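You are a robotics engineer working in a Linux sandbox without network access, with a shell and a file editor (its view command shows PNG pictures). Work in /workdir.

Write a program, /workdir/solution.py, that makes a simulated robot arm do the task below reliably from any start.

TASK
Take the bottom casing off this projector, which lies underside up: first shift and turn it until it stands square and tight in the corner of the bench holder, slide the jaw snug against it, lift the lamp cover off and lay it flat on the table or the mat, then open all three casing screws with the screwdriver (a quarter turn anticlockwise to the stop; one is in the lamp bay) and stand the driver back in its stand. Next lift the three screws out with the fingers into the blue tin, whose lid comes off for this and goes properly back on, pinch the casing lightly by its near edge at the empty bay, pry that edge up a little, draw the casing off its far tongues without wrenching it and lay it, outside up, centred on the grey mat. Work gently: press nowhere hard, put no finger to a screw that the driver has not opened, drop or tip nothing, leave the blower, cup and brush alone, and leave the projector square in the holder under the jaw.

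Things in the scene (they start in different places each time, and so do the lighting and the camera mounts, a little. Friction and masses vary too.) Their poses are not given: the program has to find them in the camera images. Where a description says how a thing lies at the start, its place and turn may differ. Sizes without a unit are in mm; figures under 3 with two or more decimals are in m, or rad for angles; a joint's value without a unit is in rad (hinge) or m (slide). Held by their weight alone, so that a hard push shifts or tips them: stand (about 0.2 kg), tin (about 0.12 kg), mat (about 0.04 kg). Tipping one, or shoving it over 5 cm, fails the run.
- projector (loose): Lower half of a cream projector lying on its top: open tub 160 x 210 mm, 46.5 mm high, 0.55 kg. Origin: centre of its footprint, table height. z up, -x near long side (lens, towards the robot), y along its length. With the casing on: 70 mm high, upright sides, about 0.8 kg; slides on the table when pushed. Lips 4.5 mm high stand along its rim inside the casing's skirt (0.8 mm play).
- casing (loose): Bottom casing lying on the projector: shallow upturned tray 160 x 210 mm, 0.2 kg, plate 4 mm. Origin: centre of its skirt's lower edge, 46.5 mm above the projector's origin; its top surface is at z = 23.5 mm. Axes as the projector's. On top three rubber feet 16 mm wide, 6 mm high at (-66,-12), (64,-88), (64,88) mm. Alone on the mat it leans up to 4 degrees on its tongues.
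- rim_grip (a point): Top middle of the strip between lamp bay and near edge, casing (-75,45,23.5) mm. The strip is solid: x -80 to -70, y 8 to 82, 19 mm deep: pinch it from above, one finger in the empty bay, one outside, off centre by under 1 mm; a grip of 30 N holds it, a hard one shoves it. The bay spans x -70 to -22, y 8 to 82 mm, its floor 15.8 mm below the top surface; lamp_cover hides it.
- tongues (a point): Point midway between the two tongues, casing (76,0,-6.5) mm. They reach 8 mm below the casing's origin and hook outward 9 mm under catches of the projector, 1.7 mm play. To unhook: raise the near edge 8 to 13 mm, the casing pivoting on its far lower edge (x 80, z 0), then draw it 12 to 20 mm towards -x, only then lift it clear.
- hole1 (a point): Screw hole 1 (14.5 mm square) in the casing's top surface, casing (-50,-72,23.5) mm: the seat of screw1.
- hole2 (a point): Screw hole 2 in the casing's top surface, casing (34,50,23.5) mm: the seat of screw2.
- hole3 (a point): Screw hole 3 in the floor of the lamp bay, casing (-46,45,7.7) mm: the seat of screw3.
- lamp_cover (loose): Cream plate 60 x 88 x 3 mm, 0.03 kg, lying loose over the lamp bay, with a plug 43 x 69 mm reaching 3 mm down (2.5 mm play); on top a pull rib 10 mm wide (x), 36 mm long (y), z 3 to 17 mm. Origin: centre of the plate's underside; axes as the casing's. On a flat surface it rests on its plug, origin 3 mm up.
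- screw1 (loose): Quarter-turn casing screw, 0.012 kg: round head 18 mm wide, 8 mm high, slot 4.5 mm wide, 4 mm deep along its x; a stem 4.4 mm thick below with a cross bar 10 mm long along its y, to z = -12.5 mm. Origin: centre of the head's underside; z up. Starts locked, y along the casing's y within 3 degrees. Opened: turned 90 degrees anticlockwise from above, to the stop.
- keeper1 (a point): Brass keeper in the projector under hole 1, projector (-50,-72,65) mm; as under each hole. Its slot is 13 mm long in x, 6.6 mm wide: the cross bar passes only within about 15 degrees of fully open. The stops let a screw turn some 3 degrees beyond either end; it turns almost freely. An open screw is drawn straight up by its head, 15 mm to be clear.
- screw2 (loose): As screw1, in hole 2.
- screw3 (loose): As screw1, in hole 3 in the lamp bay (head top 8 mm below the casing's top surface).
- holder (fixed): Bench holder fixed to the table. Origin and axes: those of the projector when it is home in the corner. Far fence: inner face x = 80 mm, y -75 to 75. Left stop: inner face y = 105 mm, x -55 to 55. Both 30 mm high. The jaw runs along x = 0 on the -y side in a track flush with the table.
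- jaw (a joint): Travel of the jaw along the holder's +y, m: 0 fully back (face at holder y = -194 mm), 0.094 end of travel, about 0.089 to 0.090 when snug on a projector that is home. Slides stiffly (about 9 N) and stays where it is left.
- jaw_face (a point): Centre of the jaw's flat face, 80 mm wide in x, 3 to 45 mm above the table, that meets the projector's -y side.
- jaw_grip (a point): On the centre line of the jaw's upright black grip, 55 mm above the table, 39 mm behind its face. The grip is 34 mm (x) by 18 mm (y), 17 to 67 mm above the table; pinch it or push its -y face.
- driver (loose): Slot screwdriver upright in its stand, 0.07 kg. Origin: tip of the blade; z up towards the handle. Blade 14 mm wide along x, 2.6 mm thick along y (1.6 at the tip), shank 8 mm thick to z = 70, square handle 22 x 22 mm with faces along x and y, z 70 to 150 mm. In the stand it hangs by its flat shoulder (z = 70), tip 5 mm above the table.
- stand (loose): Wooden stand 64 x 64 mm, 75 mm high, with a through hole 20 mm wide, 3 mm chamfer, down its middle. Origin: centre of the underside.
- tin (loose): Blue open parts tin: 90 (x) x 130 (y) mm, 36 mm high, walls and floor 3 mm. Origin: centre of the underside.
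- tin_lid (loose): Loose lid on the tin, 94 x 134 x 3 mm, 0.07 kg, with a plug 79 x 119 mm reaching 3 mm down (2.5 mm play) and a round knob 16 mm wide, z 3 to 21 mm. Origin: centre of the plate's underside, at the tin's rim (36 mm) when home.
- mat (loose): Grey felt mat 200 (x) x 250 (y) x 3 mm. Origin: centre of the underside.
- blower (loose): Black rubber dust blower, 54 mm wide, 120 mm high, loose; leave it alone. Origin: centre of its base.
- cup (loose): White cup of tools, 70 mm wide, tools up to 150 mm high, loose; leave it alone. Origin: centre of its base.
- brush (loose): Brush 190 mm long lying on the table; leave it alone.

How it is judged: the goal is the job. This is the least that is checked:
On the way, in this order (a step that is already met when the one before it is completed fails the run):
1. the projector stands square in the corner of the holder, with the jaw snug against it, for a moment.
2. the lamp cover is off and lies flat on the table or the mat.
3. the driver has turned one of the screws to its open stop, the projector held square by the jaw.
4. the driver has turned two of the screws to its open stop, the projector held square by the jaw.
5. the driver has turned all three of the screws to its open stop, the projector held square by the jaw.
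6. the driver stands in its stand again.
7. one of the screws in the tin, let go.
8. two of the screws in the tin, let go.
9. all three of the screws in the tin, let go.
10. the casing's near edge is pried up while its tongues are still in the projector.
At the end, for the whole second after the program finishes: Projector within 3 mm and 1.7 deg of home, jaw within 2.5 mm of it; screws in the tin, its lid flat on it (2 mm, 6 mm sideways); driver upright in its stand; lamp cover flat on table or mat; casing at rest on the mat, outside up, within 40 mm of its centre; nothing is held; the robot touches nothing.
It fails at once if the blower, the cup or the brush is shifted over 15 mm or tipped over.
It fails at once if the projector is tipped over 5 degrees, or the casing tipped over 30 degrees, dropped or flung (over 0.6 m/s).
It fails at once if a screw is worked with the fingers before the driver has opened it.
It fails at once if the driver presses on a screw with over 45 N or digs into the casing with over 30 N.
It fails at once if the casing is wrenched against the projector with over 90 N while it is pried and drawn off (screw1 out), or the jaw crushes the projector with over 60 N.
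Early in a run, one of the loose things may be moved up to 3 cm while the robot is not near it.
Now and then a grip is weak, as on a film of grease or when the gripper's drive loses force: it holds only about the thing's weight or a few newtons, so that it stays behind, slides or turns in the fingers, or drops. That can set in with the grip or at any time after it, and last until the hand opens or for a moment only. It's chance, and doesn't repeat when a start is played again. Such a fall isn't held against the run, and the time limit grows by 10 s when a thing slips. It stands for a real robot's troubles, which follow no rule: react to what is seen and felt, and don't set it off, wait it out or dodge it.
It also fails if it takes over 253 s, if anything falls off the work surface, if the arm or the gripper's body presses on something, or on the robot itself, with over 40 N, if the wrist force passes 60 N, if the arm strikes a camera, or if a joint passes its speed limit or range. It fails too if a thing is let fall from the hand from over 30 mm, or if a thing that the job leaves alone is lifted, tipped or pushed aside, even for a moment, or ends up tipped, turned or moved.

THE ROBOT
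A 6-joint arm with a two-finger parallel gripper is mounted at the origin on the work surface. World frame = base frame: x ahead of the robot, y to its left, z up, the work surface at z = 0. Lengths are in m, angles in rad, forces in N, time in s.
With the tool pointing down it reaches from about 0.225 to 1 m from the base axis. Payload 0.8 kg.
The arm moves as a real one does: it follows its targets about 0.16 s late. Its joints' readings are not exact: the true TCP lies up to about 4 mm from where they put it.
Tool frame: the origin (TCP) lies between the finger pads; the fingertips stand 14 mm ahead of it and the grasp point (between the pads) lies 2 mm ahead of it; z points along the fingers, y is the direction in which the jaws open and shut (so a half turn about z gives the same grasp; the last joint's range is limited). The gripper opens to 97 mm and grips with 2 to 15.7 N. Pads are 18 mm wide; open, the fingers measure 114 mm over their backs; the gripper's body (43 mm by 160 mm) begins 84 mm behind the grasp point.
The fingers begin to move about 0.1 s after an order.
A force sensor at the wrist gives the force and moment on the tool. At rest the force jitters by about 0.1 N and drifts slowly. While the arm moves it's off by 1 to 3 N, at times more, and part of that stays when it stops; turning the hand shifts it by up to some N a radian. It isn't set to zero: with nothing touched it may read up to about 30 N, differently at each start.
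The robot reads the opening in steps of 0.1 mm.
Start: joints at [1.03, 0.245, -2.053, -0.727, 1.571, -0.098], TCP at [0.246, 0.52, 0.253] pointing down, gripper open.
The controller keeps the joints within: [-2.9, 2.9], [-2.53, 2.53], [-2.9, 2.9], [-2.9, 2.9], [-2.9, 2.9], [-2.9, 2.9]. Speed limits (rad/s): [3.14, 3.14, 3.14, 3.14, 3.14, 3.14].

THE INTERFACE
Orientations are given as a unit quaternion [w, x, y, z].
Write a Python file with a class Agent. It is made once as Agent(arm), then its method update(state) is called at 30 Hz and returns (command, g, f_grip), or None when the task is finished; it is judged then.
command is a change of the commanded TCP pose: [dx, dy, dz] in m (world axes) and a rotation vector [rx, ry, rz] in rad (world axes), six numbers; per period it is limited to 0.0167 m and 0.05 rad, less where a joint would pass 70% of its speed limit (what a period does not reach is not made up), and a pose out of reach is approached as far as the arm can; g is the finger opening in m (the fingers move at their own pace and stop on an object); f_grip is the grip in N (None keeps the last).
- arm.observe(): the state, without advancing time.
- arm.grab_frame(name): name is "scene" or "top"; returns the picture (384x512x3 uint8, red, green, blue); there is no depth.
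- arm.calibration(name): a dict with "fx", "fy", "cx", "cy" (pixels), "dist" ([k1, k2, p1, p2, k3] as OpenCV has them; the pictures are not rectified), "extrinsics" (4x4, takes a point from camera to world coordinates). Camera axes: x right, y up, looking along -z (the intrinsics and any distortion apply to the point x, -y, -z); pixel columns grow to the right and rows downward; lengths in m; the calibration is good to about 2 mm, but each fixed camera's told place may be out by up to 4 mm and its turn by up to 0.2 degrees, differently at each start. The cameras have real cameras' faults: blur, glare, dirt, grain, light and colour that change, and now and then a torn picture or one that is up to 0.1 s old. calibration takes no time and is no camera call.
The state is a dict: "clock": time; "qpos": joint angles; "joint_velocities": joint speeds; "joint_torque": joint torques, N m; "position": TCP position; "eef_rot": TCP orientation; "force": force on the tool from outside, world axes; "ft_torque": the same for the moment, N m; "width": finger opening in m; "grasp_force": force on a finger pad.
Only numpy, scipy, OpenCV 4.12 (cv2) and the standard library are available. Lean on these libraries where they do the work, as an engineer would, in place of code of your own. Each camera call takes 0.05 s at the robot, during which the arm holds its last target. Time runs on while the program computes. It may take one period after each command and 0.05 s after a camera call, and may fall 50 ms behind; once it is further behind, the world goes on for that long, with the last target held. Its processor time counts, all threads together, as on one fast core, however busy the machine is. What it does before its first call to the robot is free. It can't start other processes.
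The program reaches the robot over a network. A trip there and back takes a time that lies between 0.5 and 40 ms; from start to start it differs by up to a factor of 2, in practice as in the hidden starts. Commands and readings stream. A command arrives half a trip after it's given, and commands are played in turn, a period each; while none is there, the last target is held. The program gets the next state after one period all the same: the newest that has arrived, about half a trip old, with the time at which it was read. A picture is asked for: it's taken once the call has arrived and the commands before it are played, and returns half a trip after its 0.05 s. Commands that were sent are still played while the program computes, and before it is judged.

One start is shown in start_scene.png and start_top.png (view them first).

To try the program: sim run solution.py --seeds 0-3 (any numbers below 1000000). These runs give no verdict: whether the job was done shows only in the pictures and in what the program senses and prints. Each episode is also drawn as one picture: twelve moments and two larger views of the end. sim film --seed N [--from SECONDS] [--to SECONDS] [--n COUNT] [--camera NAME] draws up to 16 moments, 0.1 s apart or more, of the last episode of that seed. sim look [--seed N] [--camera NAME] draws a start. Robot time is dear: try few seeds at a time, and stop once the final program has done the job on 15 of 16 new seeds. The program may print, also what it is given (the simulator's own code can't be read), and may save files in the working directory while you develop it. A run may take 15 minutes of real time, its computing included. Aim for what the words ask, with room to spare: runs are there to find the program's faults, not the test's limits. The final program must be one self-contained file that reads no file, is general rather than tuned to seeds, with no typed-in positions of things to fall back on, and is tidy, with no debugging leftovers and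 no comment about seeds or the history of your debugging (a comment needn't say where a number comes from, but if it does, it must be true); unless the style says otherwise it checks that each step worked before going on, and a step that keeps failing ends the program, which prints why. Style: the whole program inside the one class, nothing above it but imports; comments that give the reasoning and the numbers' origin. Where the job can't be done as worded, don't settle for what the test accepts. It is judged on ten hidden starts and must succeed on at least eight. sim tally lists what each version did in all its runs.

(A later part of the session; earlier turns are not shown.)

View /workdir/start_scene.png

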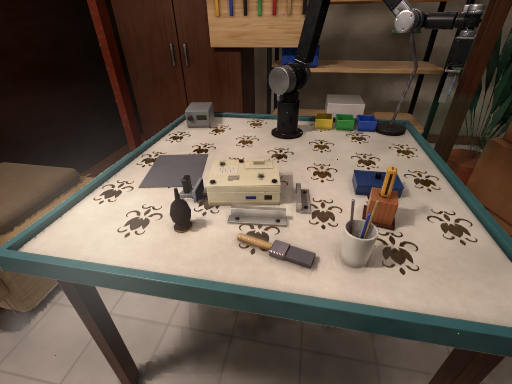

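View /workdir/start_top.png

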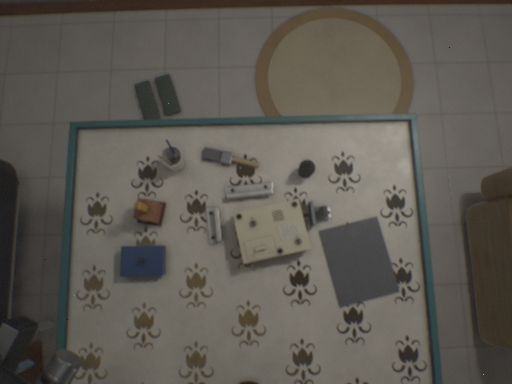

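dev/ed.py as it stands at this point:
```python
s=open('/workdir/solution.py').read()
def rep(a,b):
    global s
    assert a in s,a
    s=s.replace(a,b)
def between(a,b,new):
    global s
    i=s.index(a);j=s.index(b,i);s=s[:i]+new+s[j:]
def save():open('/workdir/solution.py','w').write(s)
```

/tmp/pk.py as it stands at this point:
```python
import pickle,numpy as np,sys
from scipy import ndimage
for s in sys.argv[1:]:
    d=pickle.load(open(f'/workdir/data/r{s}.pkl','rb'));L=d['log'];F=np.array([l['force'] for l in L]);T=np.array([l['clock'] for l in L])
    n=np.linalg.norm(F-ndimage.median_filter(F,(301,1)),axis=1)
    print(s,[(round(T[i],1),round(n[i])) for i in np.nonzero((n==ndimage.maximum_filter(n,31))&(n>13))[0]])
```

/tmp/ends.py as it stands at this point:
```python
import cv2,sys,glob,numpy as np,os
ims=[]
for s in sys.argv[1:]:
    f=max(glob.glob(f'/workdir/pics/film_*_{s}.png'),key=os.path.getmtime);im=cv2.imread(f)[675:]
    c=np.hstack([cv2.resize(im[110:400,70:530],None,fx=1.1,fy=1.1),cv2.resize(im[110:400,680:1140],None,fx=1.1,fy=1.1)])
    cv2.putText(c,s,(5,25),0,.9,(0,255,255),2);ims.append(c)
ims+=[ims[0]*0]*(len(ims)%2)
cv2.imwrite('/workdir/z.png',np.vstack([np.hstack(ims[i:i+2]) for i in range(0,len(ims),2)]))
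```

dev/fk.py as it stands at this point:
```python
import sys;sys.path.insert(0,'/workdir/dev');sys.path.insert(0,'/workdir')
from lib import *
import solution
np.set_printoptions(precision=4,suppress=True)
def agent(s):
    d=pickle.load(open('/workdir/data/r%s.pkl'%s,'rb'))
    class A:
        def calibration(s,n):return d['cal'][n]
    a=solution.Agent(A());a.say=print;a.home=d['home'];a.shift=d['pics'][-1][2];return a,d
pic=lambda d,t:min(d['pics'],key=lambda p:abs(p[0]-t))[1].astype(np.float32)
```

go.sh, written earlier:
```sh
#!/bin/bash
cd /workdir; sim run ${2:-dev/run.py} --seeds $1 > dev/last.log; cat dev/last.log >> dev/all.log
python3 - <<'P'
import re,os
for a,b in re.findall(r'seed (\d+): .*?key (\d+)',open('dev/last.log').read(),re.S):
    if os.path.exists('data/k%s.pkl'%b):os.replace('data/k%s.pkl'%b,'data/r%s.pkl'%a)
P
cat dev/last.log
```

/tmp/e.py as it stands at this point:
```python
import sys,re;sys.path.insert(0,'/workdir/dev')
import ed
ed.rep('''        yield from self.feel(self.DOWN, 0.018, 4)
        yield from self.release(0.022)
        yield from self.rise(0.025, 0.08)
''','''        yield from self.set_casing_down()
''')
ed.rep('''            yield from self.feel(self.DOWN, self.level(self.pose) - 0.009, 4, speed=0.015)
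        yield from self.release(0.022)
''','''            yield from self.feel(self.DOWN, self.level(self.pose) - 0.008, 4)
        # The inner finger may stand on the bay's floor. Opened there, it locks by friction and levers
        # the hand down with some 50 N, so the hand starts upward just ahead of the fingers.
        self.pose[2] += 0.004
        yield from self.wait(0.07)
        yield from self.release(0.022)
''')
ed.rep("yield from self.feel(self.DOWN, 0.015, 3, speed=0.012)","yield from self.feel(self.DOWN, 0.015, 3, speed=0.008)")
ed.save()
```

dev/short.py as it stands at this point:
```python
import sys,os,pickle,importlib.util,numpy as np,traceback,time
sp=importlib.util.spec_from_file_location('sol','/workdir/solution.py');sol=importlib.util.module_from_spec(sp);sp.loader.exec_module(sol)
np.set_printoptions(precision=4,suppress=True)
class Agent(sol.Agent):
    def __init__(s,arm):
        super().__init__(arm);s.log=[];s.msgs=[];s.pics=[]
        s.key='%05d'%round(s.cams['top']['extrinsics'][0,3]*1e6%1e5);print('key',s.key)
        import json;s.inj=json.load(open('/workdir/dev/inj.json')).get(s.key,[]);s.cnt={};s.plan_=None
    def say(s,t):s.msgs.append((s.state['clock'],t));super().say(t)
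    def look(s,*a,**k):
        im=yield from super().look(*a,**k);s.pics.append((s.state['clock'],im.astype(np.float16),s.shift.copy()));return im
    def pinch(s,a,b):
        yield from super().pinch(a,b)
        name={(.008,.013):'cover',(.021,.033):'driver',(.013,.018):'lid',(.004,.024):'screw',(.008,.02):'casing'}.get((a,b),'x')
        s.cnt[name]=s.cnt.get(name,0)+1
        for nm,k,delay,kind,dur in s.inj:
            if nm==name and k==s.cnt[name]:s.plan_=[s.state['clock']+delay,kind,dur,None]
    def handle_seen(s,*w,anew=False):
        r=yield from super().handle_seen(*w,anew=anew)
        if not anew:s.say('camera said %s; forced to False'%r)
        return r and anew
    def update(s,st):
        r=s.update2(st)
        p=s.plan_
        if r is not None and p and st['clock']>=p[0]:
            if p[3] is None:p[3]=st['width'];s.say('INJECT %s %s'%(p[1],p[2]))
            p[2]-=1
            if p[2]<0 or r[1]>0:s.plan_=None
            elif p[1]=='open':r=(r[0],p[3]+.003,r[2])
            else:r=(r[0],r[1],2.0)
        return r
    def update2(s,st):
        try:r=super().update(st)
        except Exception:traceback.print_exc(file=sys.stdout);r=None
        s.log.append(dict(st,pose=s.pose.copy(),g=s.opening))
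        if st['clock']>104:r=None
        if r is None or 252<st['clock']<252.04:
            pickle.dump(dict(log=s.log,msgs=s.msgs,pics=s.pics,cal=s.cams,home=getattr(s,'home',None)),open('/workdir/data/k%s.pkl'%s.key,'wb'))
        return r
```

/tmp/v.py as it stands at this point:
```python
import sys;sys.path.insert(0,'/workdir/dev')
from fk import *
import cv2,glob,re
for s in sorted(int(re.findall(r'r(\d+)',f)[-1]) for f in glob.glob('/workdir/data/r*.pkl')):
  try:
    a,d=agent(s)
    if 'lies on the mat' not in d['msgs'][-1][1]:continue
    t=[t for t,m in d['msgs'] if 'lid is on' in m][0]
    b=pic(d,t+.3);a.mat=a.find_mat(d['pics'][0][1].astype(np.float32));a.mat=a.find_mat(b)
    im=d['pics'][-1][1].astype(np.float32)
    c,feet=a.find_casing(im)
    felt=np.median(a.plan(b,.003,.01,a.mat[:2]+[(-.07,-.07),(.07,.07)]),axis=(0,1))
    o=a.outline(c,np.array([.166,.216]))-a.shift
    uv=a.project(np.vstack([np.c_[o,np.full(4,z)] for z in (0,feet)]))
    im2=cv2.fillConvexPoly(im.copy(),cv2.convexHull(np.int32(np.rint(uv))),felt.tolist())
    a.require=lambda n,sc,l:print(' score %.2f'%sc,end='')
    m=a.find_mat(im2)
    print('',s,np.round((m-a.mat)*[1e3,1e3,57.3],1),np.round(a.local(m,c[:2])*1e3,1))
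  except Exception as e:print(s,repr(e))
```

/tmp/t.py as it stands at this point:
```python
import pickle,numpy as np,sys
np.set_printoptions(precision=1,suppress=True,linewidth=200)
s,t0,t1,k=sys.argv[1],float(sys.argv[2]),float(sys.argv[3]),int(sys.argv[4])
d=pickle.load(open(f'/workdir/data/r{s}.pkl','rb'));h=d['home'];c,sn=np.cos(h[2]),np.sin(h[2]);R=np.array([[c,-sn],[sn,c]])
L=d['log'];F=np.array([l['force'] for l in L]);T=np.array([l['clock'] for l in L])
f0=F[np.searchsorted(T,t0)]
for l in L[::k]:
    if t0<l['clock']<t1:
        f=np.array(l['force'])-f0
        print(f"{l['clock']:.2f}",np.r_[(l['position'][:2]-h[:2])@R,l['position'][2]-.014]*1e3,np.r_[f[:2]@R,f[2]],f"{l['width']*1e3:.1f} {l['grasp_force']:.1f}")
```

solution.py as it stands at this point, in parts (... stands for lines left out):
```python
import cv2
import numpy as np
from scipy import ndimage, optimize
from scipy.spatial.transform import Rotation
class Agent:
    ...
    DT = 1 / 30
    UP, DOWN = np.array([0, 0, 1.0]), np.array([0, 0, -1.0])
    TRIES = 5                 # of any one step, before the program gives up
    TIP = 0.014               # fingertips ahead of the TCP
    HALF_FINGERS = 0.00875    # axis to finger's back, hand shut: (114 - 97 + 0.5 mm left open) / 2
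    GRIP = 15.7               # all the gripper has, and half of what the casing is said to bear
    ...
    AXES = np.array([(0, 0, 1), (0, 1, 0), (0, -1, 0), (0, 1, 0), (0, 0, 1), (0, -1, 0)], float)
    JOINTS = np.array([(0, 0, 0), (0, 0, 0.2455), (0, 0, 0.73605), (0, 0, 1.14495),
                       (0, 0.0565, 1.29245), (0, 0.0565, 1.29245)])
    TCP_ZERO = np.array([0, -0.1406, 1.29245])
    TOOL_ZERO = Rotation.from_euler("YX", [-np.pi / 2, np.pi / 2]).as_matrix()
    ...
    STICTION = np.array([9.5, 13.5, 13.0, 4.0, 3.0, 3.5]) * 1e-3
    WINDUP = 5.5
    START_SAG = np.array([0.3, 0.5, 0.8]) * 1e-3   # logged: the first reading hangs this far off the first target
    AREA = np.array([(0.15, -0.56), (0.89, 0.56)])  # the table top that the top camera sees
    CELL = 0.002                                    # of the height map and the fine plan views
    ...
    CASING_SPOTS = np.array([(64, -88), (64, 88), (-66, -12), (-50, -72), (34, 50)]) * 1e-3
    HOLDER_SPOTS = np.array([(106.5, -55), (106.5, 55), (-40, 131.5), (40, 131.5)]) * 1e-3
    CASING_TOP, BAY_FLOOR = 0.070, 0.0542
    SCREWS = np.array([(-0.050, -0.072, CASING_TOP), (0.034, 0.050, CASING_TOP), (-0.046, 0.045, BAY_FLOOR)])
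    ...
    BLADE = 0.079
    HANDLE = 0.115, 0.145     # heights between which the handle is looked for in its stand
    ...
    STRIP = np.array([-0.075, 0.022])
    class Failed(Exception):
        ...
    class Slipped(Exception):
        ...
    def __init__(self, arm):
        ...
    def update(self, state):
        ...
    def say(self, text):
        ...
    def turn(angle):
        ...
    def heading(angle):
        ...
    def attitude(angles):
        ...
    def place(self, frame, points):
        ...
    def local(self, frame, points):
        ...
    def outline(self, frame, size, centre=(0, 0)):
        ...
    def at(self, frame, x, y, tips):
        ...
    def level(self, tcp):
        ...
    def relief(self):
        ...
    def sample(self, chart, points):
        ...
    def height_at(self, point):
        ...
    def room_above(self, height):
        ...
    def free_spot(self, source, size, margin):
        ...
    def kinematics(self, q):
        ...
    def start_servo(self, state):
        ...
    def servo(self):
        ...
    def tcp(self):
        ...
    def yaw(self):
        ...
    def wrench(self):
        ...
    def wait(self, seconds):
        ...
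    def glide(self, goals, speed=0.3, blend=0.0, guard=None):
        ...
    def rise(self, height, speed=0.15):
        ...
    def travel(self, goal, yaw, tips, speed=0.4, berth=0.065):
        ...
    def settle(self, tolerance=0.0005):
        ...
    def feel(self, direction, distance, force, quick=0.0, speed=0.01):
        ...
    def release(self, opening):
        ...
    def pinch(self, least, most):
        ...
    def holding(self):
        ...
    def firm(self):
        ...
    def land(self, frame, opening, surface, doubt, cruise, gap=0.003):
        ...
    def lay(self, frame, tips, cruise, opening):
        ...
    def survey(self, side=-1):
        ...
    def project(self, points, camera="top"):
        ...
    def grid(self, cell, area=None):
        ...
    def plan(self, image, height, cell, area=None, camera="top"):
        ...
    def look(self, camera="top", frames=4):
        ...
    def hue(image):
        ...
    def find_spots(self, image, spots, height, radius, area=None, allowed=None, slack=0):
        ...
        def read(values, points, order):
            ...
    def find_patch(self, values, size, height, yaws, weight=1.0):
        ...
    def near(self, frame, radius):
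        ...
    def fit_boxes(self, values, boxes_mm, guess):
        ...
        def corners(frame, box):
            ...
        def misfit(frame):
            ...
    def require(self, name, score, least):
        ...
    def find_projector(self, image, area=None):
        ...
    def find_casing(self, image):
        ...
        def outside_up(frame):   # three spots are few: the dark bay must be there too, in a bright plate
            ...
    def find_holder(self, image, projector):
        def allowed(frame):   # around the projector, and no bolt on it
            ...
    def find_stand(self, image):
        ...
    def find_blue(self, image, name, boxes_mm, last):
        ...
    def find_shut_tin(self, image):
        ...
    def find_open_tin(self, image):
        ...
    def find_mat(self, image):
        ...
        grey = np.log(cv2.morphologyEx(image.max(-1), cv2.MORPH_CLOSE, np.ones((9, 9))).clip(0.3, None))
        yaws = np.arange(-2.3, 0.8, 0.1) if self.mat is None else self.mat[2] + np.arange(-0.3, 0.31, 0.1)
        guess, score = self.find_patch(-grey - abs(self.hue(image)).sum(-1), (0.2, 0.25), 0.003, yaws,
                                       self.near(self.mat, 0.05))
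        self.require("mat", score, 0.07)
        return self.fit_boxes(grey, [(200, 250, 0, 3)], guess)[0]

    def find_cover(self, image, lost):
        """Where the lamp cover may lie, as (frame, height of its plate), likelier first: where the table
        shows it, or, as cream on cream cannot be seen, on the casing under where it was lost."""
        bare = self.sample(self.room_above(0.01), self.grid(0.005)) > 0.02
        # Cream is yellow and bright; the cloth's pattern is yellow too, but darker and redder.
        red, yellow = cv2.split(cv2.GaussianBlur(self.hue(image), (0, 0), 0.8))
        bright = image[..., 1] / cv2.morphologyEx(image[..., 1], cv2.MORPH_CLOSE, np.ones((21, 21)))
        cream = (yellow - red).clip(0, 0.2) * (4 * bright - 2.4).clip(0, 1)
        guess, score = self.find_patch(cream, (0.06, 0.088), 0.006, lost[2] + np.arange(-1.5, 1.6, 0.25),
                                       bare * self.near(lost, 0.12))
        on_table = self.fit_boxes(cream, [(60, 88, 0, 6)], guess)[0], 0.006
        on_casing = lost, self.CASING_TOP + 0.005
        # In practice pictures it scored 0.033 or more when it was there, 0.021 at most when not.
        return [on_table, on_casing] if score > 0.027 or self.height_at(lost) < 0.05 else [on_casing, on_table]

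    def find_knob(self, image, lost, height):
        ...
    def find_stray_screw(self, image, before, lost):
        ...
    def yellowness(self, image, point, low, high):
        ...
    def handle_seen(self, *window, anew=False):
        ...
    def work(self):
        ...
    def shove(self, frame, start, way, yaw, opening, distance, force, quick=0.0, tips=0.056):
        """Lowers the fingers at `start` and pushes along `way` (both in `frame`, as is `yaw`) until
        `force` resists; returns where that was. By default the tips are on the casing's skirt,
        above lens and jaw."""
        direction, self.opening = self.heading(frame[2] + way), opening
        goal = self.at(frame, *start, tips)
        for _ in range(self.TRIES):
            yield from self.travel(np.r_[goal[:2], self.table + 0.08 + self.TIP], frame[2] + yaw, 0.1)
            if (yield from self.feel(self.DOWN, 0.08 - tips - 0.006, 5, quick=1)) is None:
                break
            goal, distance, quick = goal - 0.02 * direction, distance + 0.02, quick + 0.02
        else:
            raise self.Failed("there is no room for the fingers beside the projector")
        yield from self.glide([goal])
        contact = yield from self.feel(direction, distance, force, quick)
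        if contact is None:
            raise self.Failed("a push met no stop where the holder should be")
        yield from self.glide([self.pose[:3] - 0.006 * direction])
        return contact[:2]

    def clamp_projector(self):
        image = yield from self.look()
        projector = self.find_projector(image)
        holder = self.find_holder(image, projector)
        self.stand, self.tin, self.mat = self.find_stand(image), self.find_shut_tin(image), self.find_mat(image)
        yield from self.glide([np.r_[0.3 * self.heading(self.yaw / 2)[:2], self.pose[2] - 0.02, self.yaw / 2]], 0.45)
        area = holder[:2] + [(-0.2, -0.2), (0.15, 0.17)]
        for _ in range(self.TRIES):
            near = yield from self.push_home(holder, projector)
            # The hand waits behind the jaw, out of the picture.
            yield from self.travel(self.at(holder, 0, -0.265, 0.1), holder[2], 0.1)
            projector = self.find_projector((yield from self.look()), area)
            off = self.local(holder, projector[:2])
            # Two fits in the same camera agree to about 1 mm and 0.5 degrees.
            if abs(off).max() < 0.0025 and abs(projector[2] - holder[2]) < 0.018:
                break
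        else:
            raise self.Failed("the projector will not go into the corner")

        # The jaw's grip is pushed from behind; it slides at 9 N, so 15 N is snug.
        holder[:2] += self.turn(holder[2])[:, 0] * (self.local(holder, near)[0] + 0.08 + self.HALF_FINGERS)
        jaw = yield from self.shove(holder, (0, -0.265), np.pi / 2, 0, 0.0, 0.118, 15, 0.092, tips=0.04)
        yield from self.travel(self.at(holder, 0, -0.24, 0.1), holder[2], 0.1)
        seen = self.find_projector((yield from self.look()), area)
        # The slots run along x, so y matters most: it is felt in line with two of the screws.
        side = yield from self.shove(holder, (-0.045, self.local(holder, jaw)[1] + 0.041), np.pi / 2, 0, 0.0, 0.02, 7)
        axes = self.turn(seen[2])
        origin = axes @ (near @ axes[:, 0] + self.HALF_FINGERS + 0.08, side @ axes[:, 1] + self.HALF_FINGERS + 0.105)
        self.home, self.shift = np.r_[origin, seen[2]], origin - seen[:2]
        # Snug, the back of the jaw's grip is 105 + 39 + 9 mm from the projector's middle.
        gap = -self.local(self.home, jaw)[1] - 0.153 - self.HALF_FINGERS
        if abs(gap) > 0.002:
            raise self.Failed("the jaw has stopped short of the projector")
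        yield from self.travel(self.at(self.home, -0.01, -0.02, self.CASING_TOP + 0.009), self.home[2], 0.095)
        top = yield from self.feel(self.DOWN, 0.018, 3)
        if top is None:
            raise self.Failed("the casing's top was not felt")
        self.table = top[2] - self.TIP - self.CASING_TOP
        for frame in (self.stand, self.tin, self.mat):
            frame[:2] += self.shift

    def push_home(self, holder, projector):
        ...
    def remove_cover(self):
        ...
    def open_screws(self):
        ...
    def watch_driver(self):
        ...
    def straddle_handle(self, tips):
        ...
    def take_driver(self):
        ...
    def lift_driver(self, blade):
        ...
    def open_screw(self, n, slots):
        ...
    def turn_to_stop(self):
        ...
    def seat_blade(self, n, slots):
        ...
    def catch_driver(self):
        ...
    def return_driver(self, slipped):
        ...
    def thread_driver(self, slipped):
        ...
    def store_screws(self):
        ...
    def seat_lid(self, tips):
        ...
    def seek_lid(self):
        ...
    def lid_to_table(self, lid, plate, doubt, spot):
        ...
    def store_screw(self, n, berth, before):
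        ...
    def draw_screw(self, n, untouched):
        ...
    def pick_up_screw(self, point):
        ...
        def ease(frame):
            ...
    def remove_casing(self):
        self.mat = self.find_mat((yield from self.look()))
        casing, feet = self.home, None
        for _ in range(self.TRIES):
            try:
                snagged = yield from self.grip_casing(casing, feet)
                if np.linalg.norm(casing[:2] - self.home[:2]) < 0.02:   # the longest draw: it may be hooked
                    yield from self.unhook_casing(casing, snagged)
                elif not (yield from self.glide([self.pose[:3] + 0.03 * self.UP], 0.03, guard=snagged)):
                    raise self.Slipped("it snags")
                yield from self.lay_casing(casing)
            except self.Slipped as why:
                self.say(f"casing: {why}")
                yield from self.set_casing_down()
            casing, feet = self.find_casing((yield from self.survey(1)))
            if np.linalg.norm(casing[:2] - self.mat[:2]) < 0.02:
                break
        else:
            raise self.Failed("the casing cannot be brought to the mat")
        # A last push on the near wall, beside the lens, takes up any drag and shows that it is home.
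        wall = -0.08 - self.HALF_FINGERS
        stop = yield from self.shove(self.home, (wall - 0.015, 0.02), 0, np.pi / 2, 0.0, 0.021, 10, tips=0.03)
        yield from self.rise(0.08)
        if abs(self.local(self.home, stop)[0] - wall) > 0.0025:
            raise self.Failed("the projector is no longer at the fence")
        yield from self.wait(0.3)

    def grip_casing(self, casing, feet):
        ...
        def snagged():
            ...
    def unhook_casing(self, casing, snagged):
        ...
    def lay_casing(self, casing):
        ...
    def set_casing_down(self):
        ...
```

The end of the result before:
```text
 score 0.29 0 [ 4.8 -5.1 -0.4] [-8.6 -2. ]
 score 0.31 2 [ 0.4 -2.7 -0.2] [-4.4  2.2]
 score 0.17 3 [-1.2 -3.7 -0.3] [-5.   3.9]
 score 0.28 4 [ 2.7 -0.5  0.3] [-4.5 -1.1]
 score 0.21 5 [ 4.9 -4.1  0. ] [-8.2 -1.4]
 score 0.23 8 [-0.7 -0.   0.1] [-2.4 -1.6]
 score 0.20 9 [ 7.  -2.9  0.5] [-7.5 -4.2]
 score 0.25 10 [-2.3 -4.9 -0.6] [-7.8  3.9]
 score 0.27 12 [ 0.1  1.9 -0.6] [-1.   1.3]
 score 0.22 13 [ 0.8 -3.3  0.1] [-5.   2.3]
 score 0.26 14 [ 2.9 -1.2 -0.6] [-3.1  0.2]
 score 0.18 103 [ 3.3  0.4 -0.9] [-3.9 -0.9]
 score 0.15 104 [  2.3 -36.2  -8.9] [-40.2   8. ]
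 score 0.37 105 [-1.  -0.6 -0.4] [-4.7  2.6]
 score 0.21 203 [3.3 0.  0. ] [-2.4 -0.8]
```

```bash
cd /workdir && cat > /tmp/e.py <<'P'
import sys,re;sys.path.insert(0,'/workdir/dev')
import ed
ed.rep('''    def find_cover(self''','''    def find_covered_mat(self, image, casing, felt):
        """The casing is painted over in the `felt`'s colour; in practice pictures the fit was within 9 mm."""
        outline = self.outline(casing, np.array([0.166, 0.216])) - self.shift   # 3 mm of blur all round
        uv = self.project(np.vstack([np.c_[outline, np.full(4, z)] for z in (0, 0.038)]))
        return self.find_mat(cv2.fillConvexPoly(image.copy(), cv2.convexHull(np.int32(np.rint(uv))), felt.tolist()))

    def find_cover(self''')
ed.rep('''        self.mat = self.find_mat((yield from self.look()))
''','''        image = yield from self.look()
        self.mat = self.find_mat(image)
        felt = np.median(self.plan(image, 0.003, 0.01, self.mat[:2] + [(-0.07, -0.07), (0.07, 0.07)]), axis=(0, 1))
''')
ed.rep('''            casing, feet = self.find_casing((yield from self.survey(1)))
''','''            image = yield from self.survey(1)
            casing, feet = self.find_casing(image)
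            if np.linalg.norm(casing[:2] - self.mat[:2]) < 0.06:   # a casing that sags in the grip shoves the mat
                self.mat = self.find_covered_mat(image, casing, felt)
''')
ed.save()
P
python3 /tmp/e.py; awk 'length>120{print FNR": "length}' solution.py; echo '{"*":[["casing",1,9.0,"weak",200]]}' > dev/inj.json; dev/go.sh 104; python3 /tmp/pk.py 104 | sed 's/np.float64//g'; echo '{}' > dev/inj.json;  md5sum solution.py; sim run solution.py --seeds 300-303 | tee -a dev/final3.log; python3 /tmp/ends.py 104 300 301 302 303
```

View /workdir/z.png

```text
seed 104: ran (171.87 s, 0.92 s of it while the program computed)
  peaks (forces smoothed over 0.04 s; joint_speed as a share of its limit): {'wrist_N': 27.05, 'joint_speed': 0.58}
  printed:
    key 38794
      38.5 s  the projector is home under the jaw
      46.2 s  the lamp cover lies on the table
      89.0 s  the screws are open and the driver is in its stand
     131.0 s  the screws are in the tin and its lid is on
     135.0 s  casing: it has moved in the fingers or left them
     144.0 s  INJECT weak 200
     170.5 s  the casing lies on the mat
seed 104 drawn, picture: /workdir/pics/film_70_104.png
1 run
104 [((6.4), 14), ((9.1), 28), ((16.8), 15), ((21.3), 27), ((30.1), 16), ((45.9), 14), ((135.5), 14), ((144.3), 15), ((159.2), 19), ((169.1), 16)]
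32283072a08a570e3218666c914a308d  solution.py
seed 300: ran (160.22 s, 0.76 s of it while the program computed)
  peaks (forces smoothed over 0.04 s; joint_speed as a share of its limit): {'wrist_N': 25.73, 'joint_speed': 0.59}
  printed:
      37.7 s  the projector is home under the jaw
      45.4 s  the lamp cover lies on the table
      89.9 s  the screws are open and the driver is in its stand
     131.7 s  the screws are in the tin and its lid is on
     158.9 s  the casing lies on the mat
seed 301: ran (22.71 s, 0.41 s of it while the program computed)
  peaks (forces smoothed over 0.04 s; joint_speed as a share of its limit): {'wrist_N': 36.66, 'joint_speed': 0.5}
  printed:
      21.4 s  giving up: a push met no stop where the holder should be
seed 302: ran (172.08 s, 1.07 s of it while the program computed)
  peaks (forces smoothed over 0.04 s; joint_speed as a share of its limit): {'wrist_N': 24.42, 'joint_speed': 0.57}
  printed:
      39.4 s  the projector is home under the jaw
      47.1 s  the lamp cover lies on the table
      55.0 s  driver: it has moved in the fingers or left them
      97.5 s  the screws are open and the driver is in its stand
     141.2 s  the screws are in the tin and its lid is on
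     170.8 s  the casing lies on the mat
seed 303: ran (160.03 s, 0.72 s of it while the program computed)
  peaks (forces smoothed over 0.04 s; joint_speed as a share of its limit): {'wrist_N': 26.87, 'joint_speed': 0.58}
  printed:
      38.4 s  the projector is home under the jaw
      46.2 s  the lamp cover lies on the table
      87.5 s  the screws are open and the driver is in its stand
     131.0 s  the screws are in the tin and its lid is on
     158.7 s  the casing lies on the mat
seed 300 drawn, picture: /workdir/pics/film_74_300.png
seed 301 drawn, picture: /workdir/pics/film_74_301.png
seed 302 drawn, picture: /workdir/pics/film_74_302.png
seed 303 drawn, picture: /workdir/pics/film_74_303.png
4 run
```

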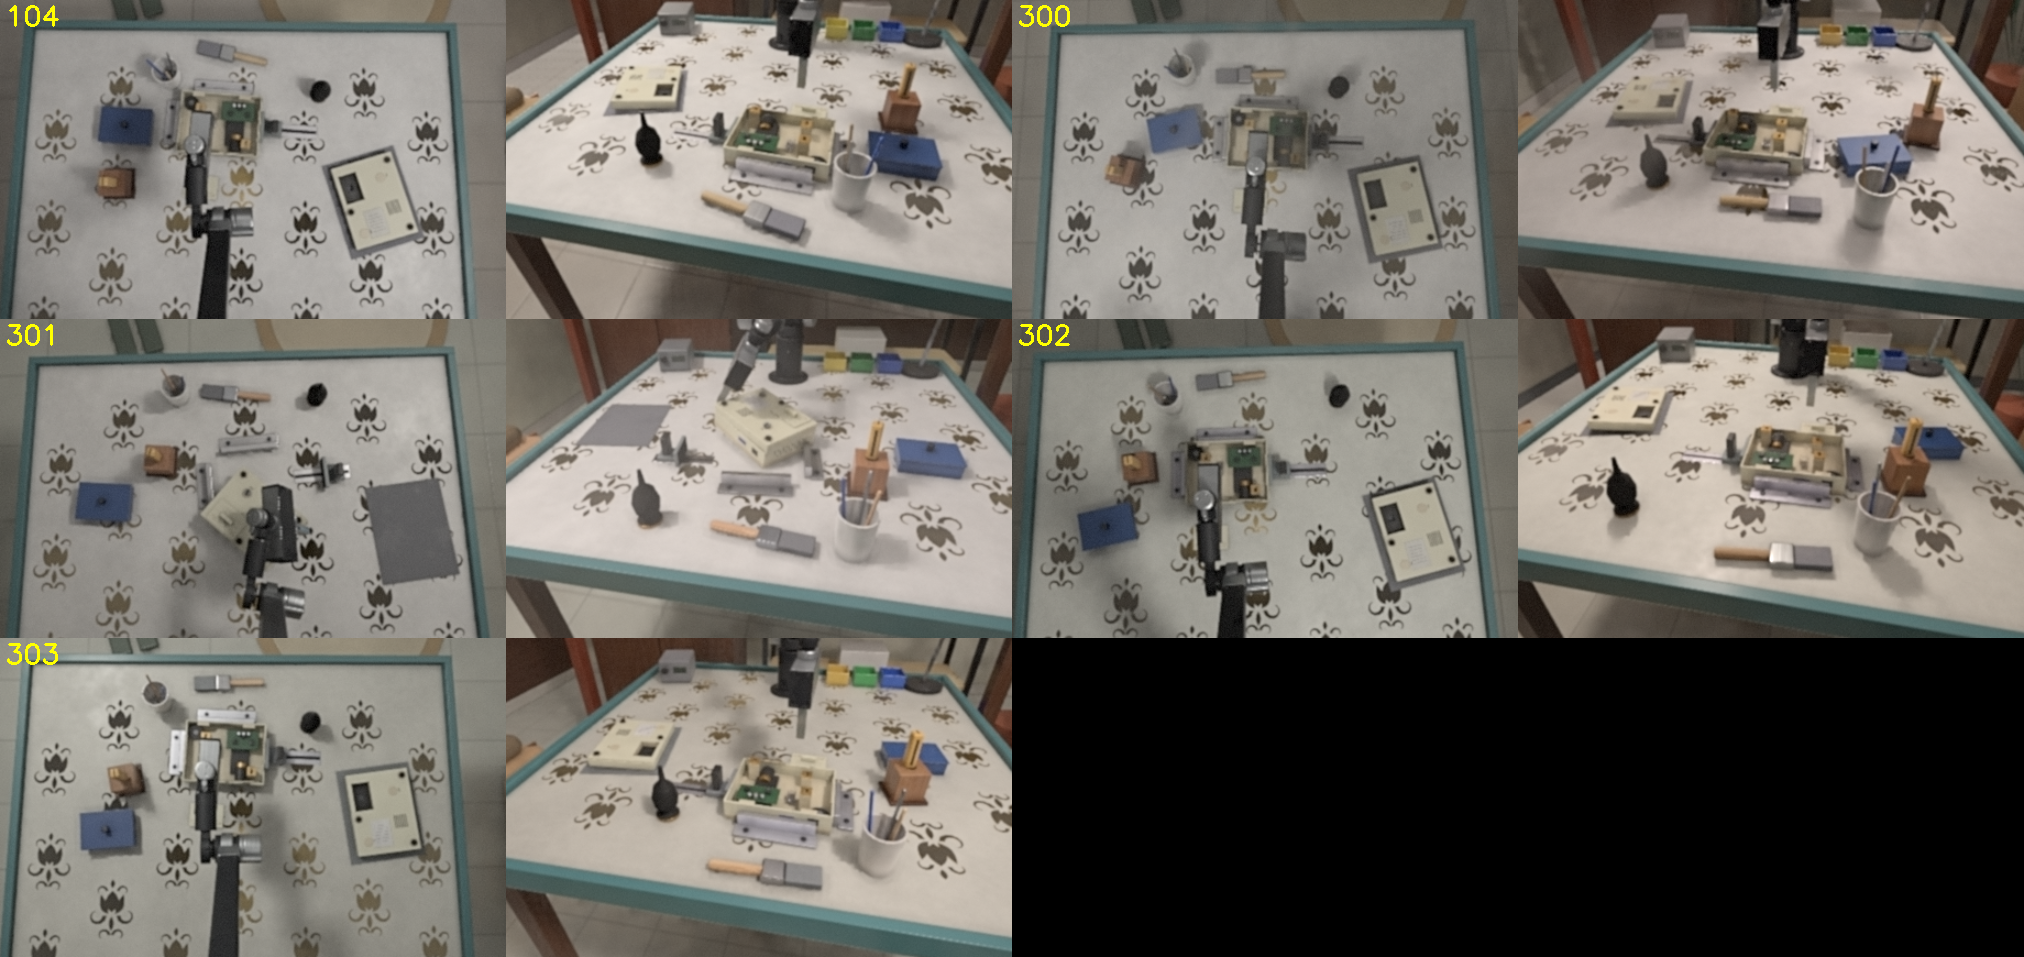

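```bash
cd /workdir && sim film --seed 301 --from 0 --to 15 --n 16 --camera top; sed -i "s/if st\['clock'\]>104/if st['clock']>12/" dev/short.py; dev/go.sh 301 dev/short.py; python3 - <<'P'
import sys;sys.path.insert(0,'/workdir/dev')
from fk import *
a,d=agent(301);im=d['pics'][0][1].astype(np.float32)
p=a.find_projector(im);h=a.find_holder(im,p);print(p,h,a.local(h,p[:2]),p[2]-h[2])
f0=np.array(d['log'][60]['force'])
for l in d['log'][60::6]:print(round(l['clock'],1),a.local(h,l['position'][:2])*1e3,round((l['position'][2]-.014)*1e3,1),np.round(np.array(l['force'])-f0,1))
P
```

```text
picture: /workdir/pics/part_9_301.png
seed 301: ran (13.33 s, 0.37 s of it while the program computed)
  peaks (forces smoothed over 0.04 s; joint_speed as a share of its limit): {'wrist_N': 24.6, 'joint_speed': 0.5}
  printed:
    key 10228
seed 301 drawn, picture: /workdir/pics/film_75_301.png
1 run
[ 0.5211 -0.0843 -0.1916] [ 0.5612 -0.0278  0.0862] [-0.0448 -0.0528] -0.2777728746269128
2.6 [-274.6343  183.2333] 207.0 [0. 0. 0.]
2.8 [-251.8845  133.6153] 186.1 [ 1.2 -0.1  1. ]
3.0 [-225.994    73.0251] 159.0 [-1.3  0.8  1.4]
3.2 [-202.318    14.2821] 131.8 [-0.7 -0.6 -2.1]
3.4 [-184.6291  -30.2353] 110.9 [-1.4  0.1 -0.3]
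3.6 [-176.5501  -49.5287] 95.4 [0.2 0.4 0.2]
3.8 [-175.1203  -51.9365] 82.7 [ 0.   0.6 -0.6]
4.0 [-174.8681  -52.0625] 80.4 [-0.3  0.7 -0.6]
4.2 [-174.9856  -52.0022] 79.7 [ 0.   0.5 -0.7]
4.4 [-175.0861  -51.952 ] 79.4 [-0.2  0.7 -0.5]
4.6 [-175.1137  -51.9366] 79.3 [-0.   0.7 -0.8]
4.8 [-173.355   -52.8161] 76.0 [-0.6  0.8  0.1]
5.0 [-172.0876  -53.4567] 68.3 [-0.7  0.6 -0.9]
5.2 [-170.8295  -54.0834] 60.7 [ 0.3 -0.1 -1.6]
5.4 [-170.8409  -54.0735] 59.8 [ 0.   1.1 -0.8]
5.6 [-173.4123  -52.7904] 56.6 [-0.7  1.3 -1. ]
5.8 [-173.417   -52.7897] 56.0 [-0.5  0.8 -0.9]
6.0 [-167.5322  -53.6931] 56.2 [-0.2  1.  -0.4]
6.2 [-159.7894  -53.454 ] 56.1 [-0.4  1.  -0.9]
6.4 [-151.9245  -53.0007] 56.0 [-0.9  0.8 -0.1]
6.6 [-145.9857  -53.5248] 55.6 [-6.1 -1.7  2.7]
6.8 [-137.8738  -53.7536] 55.6 [-5.2 -1.9  2.2]
7.0 [-129.8713  -53.8225] 55.6 [-5.2 -1.3  1.9]
7.2 [-121.8471  -53.8735] 55.6 [-6.1 -1.5  1.7]
7.4 [-113.8207  -53.9109] 55.6 [-5.1 -1.9  2.5]
7.6 [-106.8537  -54.9422] 55.5 [-7.6 -4.4  3.9]
7.8 [-99.849  -55.1838] 55.5 [-5.3 -3.9  1.7]
8.0 [-97.2458 -55.167 ] 55.5 [-5.8 -4.3  2.2]
8.2 [-95.1443 -55.1418] 55.5 [-5.  -3.7  1.4]
8.4 [-93.077 -55.103] 55.5 [-5.6 -4.1  2.1]
8.6 [-91.0273 -55.0624] 55.5 [-5.3 -4.1  1.7]
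8.8 [-88.9774 -55.0253] 55.5 [-5.  -3.5  1.6]
9.0 [-87.2616 -55.0058] 55.5 [-8.8 -4.   6.1]
9.2 [-87.0415 -55.0447] 55.4 [-16.6  -5.1  15.6]
9.4 [-87.1949 -54.4851] 55.5 [-2.3 -2.1 -0.3]
9.6 [-91.3276 -51.7296] 55.0 [-0.7  1.  -1.2]
9.8 [-93.6399 -51.9206] 67.1 [-0.2  1.  -1.7]
10.0 [-93.3927 -52.6956] 90.4 [1.  0.9 0. ]
10.2 [-89.2512 -60.3956] 99.3 [-0.   1.2 -1.8]
10.4 [-79.0829 -77.4842] 100.3 [-0.6  1.8 -2.9]
10.6 [ -63.9269 -101.5265] 102.5 [-0.3  1.8  0.9]
10.8 [ -47.0571 -128.7244] 103.5 [-1.1 -1.1 -0.7]
11.0 [ -30.4191 -155.7624] 103.9 [-0.5  1.5 -2.7]
11.2 [ -15.9877 -179.3156] 104.2 [-0.2  0.7 -1.7]
11.4 [  -5.5711 -196.1515] 103.7 [-1.3  1.3 -0.4]
11.6 [  -1.4317 -203.0051] 91.9 [ 0.3 -0.7 -0.8]
11.8 [  -0.882  -204.1722] 81.4 [-0.3 -0.2 -0.9]
12.0 [  -0.1589 -204.8747] 80.6 [-0.3  0.3 -1.3]
```

View /workdir/pics/part_9_301.png

```bash
cd /workdir && sim film --seed 301 --from 9.5 --to 12 --n 2 --camera top; python3 - <<'P'
import sys;sys.path.insert(0,'/workdir/dev')
from fk import *
import glob,re
for s in sorted(int(re.findall(r'r(\d+)',f)[-1]) for f in glob.glob('/workdir/data/r*.pkl')):
  try:
    a,d=agent(s);a.shift=np.zeros(2);im=d['pics'][0][1].astype(np.float32)
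    p=a.find_projector(im);h=a.find_holder(im,p)
    L=[l for l in d['log'] if 6<l['clock']<11];F=np.array([l['force'] for l in L]);k=np.linalg.norm(F-F[0],axis=1).argmax()
    print(s,np.round(a.local(h,p[:2])*1e3),round(np.degrees(p[2]-h[2]),1),round(np.degrees(h[2])),np.round(a.local(h,L[k]['position'][:2])*1e3,1))
  except Exception as e:print(s,repr(e))
P
```

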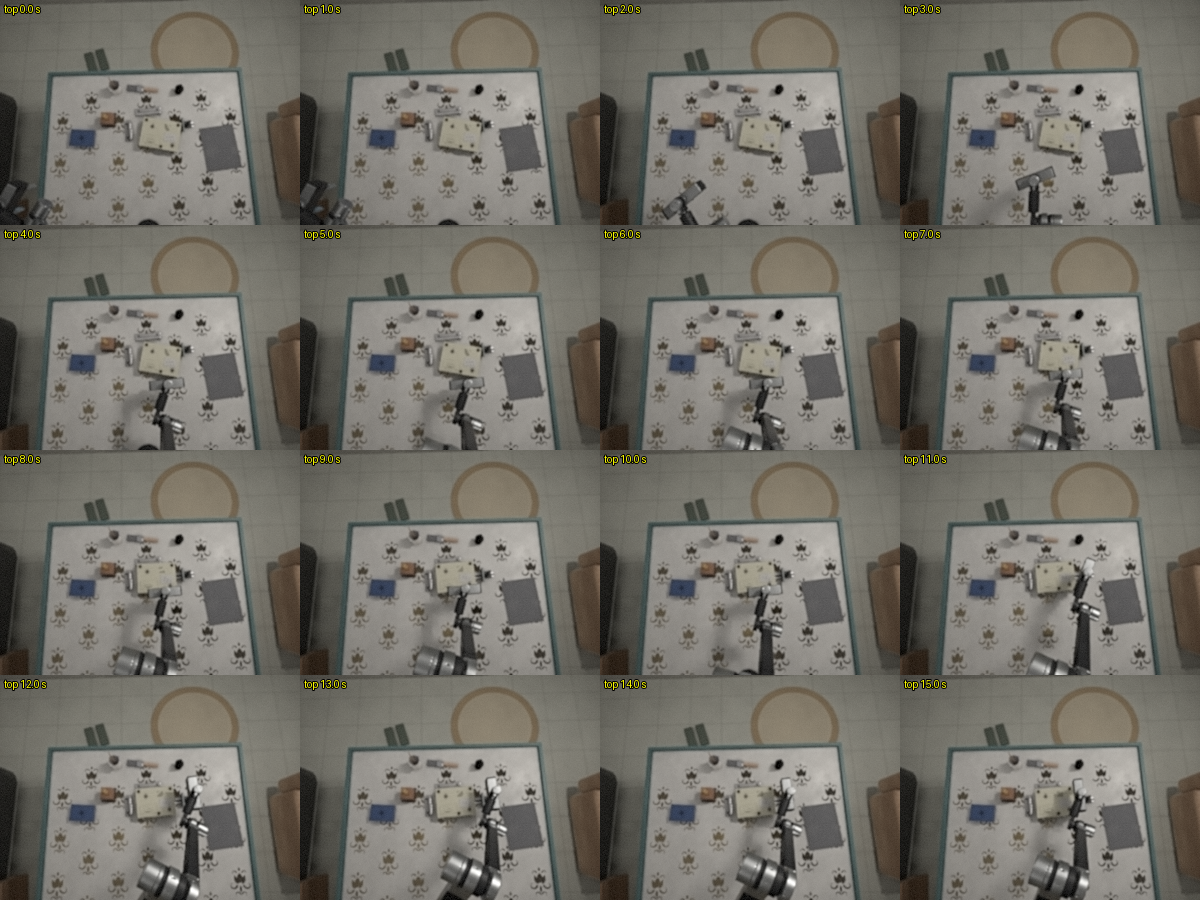

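```text
picture: /workdir/pics/part_10_301.png
0 [-38. -37.] 1.3 -5 [-90.5 -28.6]
1 [-55. -29.] 1.7 5 [-84.1 -23.8]
2 [-45. -51.] -7.3 -4 [-92.6 -36.8]
3 [-55. -41.] 7.7 1 [-87.3 -41.5]
4 [-57. -29.] 11.9 -5 [-83.8 -28.8]
5 [-57. -44.] -14.3 -3 [-86.8 -44.6]
6 [-47. -34.] 5.8 -1 [-84.8 -26.7]
7 [-40. -58.] 9.4 -3 [-84.9 -56.9]
8 [-56. -42.] -12.6 3 [-87.1 -41.9]
9 [-38. -27.] -15.3 3 [-92.2 -27.2]
10 [-65. -34.] -2.3 -4 [-87.6 -34.1]
11 [-36. -55.] 14.6 -5 [-88.1 -36.6]
12 [-62. -34.] 12.7 -3 [-87.3 -33.9]
13 [-36. -37.] 13.1 -2 [-96.2 -27. ]
14 [-51. -30.] -1.3 4 [-84.4 -30.2]
103 [-67. -48.] 6.5 4 [-87.4 -48.1]
104 [-43. -31.] 4.5 -4 [-82.2 -30.5]
105 [-63. -27.] 3.6 0 [-91.9 -26.4]
106 [-66. -47.] -5.7 -1 [-87.1 -46.8]
203 [-39. -36.] 7.0 -3 [-85.  -35.6]
301 [-45. -53.] -15.9 5 [-87. -55.]
```

```bash
cd /workdir && sed -i "s/if st\['clock'\]>12/if st['clock']>24/" dev/short.py; dev/go.sh 301 dev/short.py; sim film --seed 301 --from 12 --to 21 --n 16 --camera scene;  python3 - <<'P'
import sys;sys.path.insert(0,'/workdir/dev')
from fk import *
a,d=agent(301);im=d['pics'][0][1].astype(np.float32)
p=a.find_projector(im);h=a.find_holder(im,p)
f0=np.array(d['log'][60]['force'])
for l in d['log'][350::5]:print(round(l['clock'],1),np.round(a.local(h,l['position'][:2])*1e3,1),round((l['position'][2]-.014)*1e3,1),np.round(np.array(l['force'])-f0,1),round(l['width']*1e3,1))
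P
cp $(ls -t pics/part_*_301.png | head -1) z.png
```

View /workdir/z.png

```text
seed 301: ran (22.68 s, 0.38 s of it while the program computed)
  peaks (forces smoothed over 0.04 s; joint_speed as a share of its limit): {'wrist_N': 36.65, 'joint_speed': 0.5}
  printed:
    key 10228
      21.4 s  giving up: a push met no stop where the holder should be
seed 301 drawn, picture: /workdir/pics/film_76_301.png
1 run
picture: /workdir/pics/part_11_301.png
12.3 [   0.3 -205.3] 75.1 [ 0.4  1.1 -1.7] 96.5
12.5 [  -0.2 -205. ] 67.8 [ 0.7  0.5 -1.5] 96.5
12.6 [  -0.1 -205. ] 61.3 [ 0.8  0.9 -0.7] 96.5
12.8 [  -0.1 -205. ] 58.2 [ 0.8  0.2 -1.7] 96.5
13.0 [  -0.1 -205.1] 57.8 [ 0.7  0.5 -1.9] 96.5
13.1 [   0.1 -205.2] 56.4 [ 0.6  0.6 -1.6] 96.5
13.3 [  -0.4 -204.9] 56.0 [ 0.5 -0.7 -1.6] 96.5
13.5 [  -0.6 -199.9] 55.6 [ 1.7  0.4 -0.9] 96.5
13.6 [  -0.4 -193.4] 55.8 [ 0.7 -0.9 -1.2] 96.5
13.8 [  -0.1 -186.5] 56.0 [ 0.4 -0.8 -1.6] 96.5
14.0 [   0.  -179.7] 56.1 [ 0.8 -0.7 -0.9] 96.5
14.1 [   0.  -173.1] 56.0 [-0.3  0.6 -1.1] 96.5
14.3 [  -0.  -166.5] 56.0 [ 0.9  0.4 -1.2] 96.5
14.5 [  -0.  -159.8] 56.0 [ 0.6 -0.  -1.4] 96.5
14.6 [  -0.  -153.2] 56.0 [ 0.2  0.1 -0.6] 96.5
14.8 [  -0.  -146.5] 56.0 [ 0.7  0.4 -1.5] 96.5
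15.0 [  -0.  -140.5] 56.1 [ 2.1 -3.2 -4.1] 96.5
15.1 [  -0.2 -134.4] 56.1 [ 1.  -3.2 -2.6] 96.5
15.3 [  -0.2 -127.4] 56.1 [ 1.7 -3.3 -2. ] 96.5
15.5 [  -0.1 -122.5] 56.1 [ 1.3 -3.3 -2. ] 96.5
15.6 [  -0.1 -120.6] 56.1 [ 0.7 -4.  -2.3] 96.5
15.8 [  -0.1 -118.8] 56.1 [ 1.  -4.1 -1.7] 96.5
16.0 [  -0. -117.] 56.1 [ 0.7 -3.6 -1.3] 96.5
16.1 [  -0.  -115.3] 56.1 [ 0.8 -3.8 -1.8] 96.5
16.3 [  -0.  -113.6] 56.1 [ 0.8 -4.3 -1.8] 96.5
16.5 [  -0.  -111.9] 56.1 [ 0.7 -4.2 -1.4] 96.5
16.6 [  -0.  -110.2] 56.1 [ 0.8 -3.9 -1.2] 96.5
16.8 [  -0.  -108.5] 56.0 [ 0.9 -4.2 -1. ] 96.5
17.0 [   0.1 -108.3] 56.2 [ 2.3 -9.1 -3.5] 96.5
17.1 [   0.2 -108.1] 56.3 [  2.7 -12.1  -3.5] 96.5
17.3 [   0.2 -108. ] 56.7 [  2.5 -13.9  -3.6] 96.5
17.5 [  -0.  -108.1] 56.8 [ 2.2 -8.2 -4.3] 96.5
17.6 [  -0.8 -108.7] 56.2 [ 3.5 -3.4 -3.7] 96.5
17.8 [  -0.5 -110.4] 60.3 [ 4.4 -6.5 -4.2] 85.2
18.0 [  -0.  -111.9] 75.9 [ 4.1 -8.9 -3.5] 61.1
18.1 [  -1.5 -111.2] 94.7 [  6.4 -13.   -1.1] 36.4
18.3 [  -9.2 -109.2] 109.4 [ 13.8 -33.9   9.9] 11.8
18.5 [ -45.7 -112.3] 113.2 [  6.6 -32.2   6.2] 0.5
18.6 [ -84.6 -107.5] 117.8 [  0.7 -28.    8.6] 0.5
18.8 [-109.6  -99.5] 122.7 [ -5.5 -27.8   9. ] 0.5
19.0 [-118.7  -98.7] 118.2 [ -5.  -27.5   8.9] 0.5
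19.1 [-121.3 -100.4] 111.6 [ -4.8 -27.8   7.1] 0.5
19.3 [-121.1 -100.4] 111.4 [ -5.5 -27.9   7.4] 0.5
19.5 [-121.1 -100.4] 111.5 [ -5.4 -27.5   7.4] 0.5
19.6 [-121.1 -100.4] 111.5 [ -5.4 -27.7   7.3] 0.5
19.8 [-121.1 -100.4] 111.5 [ -5.4 -27.6   7.4] 0.5
20.0 [-121.4 -100.3] 111.6 [ -3.3 -28.    6.4] 0.5
20.1 [-120.9  -93.5] 127.1 [ -4.  -21.7   8.6] 0.5
20.3 [-120.1  -97.3] 118.8 [ -5.  -29.    8.7] 0.5
20.5 [-123.1 -103.3] 100.0 [ -5.6 -29.7   5.8] 0.5
20.6 [-124.2 -105.5] 91.6 [ -6.6 -30.    5.5] 0.5
20.8 [-123.8 -105.7] 91.2 [ -6.5 -29.9   4.7] 0.5
21.0 [-123.7 -105.7] 91.2 [ -6.6 -29.8   5. ] 0.5
21.1 [-123.7 -105.7] 91.3 [ -6.5 -29.7   4.9] 0.5
21.3 [-123.7 -105.7] 91.3 [ -6.5 -29.7   4.9] 0.5
```

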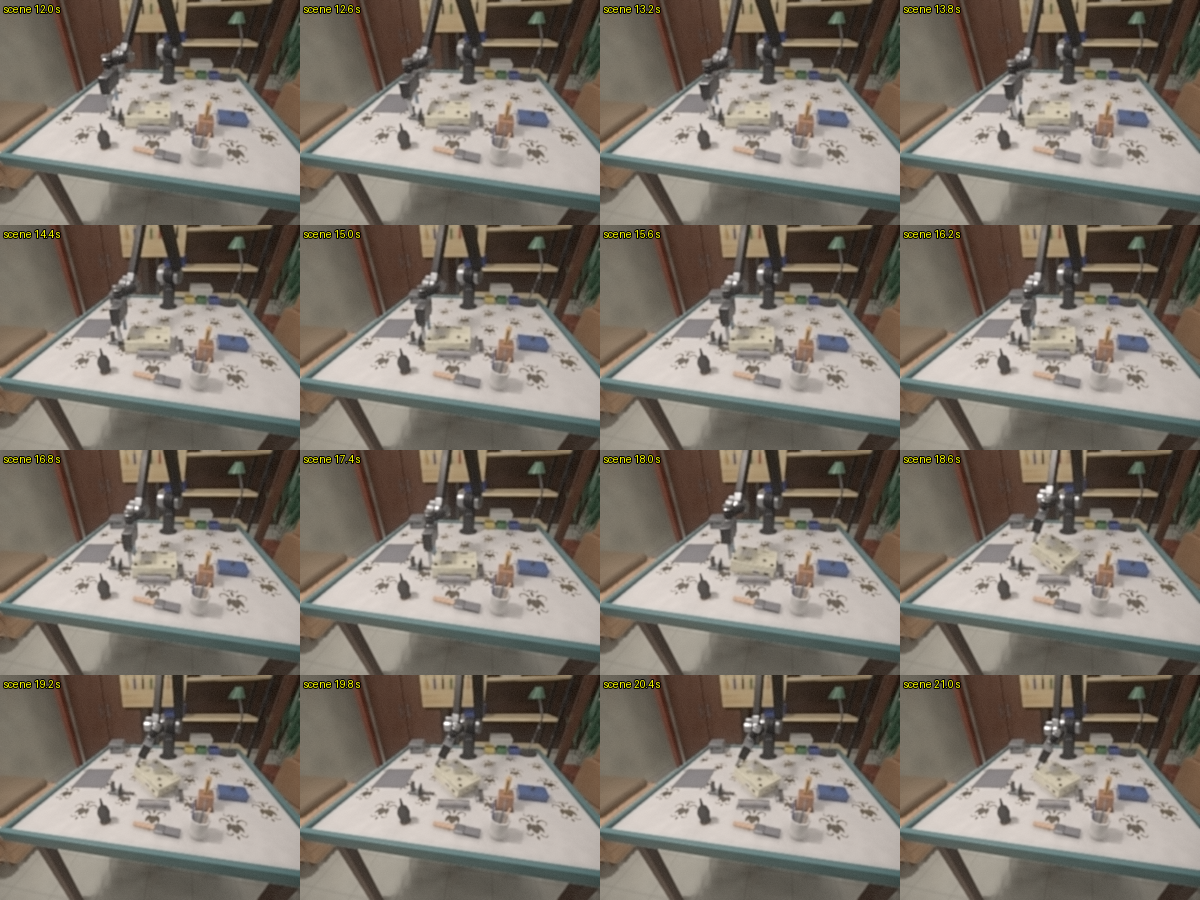

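```bash
cd /workdir && cat > /tmp/e.py <<'P'
import sys,re;sys.path.insert(0,'/workdir/dev')
import ed
ed.rep('''        yield from self.glide([self.pose[:3] - 0.006 * direction])
        return contact[:2]
''','''        # Fingers that rose while still pressing would lift the projector by friction. Loaded joints
        # swallow some 5 mm of a retreat, so it goes on until the arm reads 5 mm clear.
        yield from self.glide([self.pose[:3] - 0.008 * direction])
        for _ in range(30):
            if (contact - self.tcp) @ direction > 0.005:
                return contact[:2]
            self.pose[:3] -= 0.02 * self.DT * direction
            yield
        raise self.Failed("the hand does not come free after a push")
''')
ed.save()
P
python3 /tmp/e.py; sed -i "s/if st\['clock'\]>24/if st['clock']>42/" dev/short.py; cat > /tmp/cl.py <<'P'
import pickle,numpy as np,sys
for s in sys.argv[1:]:
    d=pickle.load(open(f'/workdir/data/r{s}.pkl','rb'));L=[l for l in d['log'] if l['clock']<38];P=np.array([l['position'] for l in L]);F=np.array([l['force'] for l in L]);out=[]
    for i in range(60,len(L)-8):
        if P[i,2]<.075 and P[i+1,2]-P[i-8,2]>.002>=P[i,2]-P[i-9,2]:
            k=i-30+np.linalg.norm(F[i-30:i,:2]-F[60,:2],axis=1).argmax()
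            out.append((round(L[i]['clock'],1),round(float(np.linalg.norm(P[k,:2]-P[i,:2])*1e3),1)))
    print(s,out)
P
python3 /tmp/cl.py 3 5 9 10 103 104 105 203 301; dev/go.sh 301,105 dev/short.py; python3 /tmp/cl.py 301 105
```

```text
3 [(9.4, 3.3), (17.3, 2.2), (21.7, 5.6), (30.8, 3.7), (36.3, 4.4)]
5 [(9.6, 5.7), (17.0, 2.2), (21.5, 5.6), (30.1, 3.5), (35.6, 4.1)]
9 [(8.7, 4.2), (16.3, 2.5), (20.8, 5.6), (29.5, 3.7), (35.0, 4.0)]
10 [(9.5, 5.5), (17.1, 1.6), (21.6, 5.5), (30.5, 3.8), (35.9, 4.2)]
103 [(9.9, 4.1), (16.9, 2.3), (21.4, 5.6), (29.4, 3.6), (34.9, 4.0)]
104 [(9.5, 5.4), (17.2, 3.7), (21.7, 5.4), (30.5, 3.8), (36.0, 4.3)]
105 [(9.1, 5.5), (16.2, 1.6), (20.6, 5.6), (28.8, 3.8), (34.3, 4.0)]
203 [(9.2, 5.2), (16.2, 2.3), (20.7, 5.5), (28.9, 3.6), (34.4, 4.3)]
301 [(9.7, 6.1), (17.8, 2.2)]
seed 301: ran (43.33 s, 0.52 s of it while the program computed)
  peaks (forces smoothed over 0.04 s; joint_speed as a share of its limit): {'wrist_N': 25.56, 'joint_speed': 0.5}
  printed:
    key 10228
      40.5 s  the projector is home under the jaw
seed 105: ran (43.33 s, 0.45 s of it while the program computed)
  peaks (forces smoothed over 0.04 s; joint_speed as a share of its limit): {'wrist_N': 25.81, 'joint_speed': 0.52}
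  printed:
    key 09731
      37.4 s  the projector is home under the jaw
seed 105 drawn, picture: /workdir/pics/film_78_105.png
seed 301 drawn, picture: /workdir/pics/film_78_301.png
2 run
301 [(9.9, 10.2), (18.2, 10.9), (22.9, 9.6), (32.5, 9.4)]
105 [(9.1, 9.4), (16.5, 11.4), (21.0, 9.6), (29.4, 9.9), (34.9, 9.5)]
```

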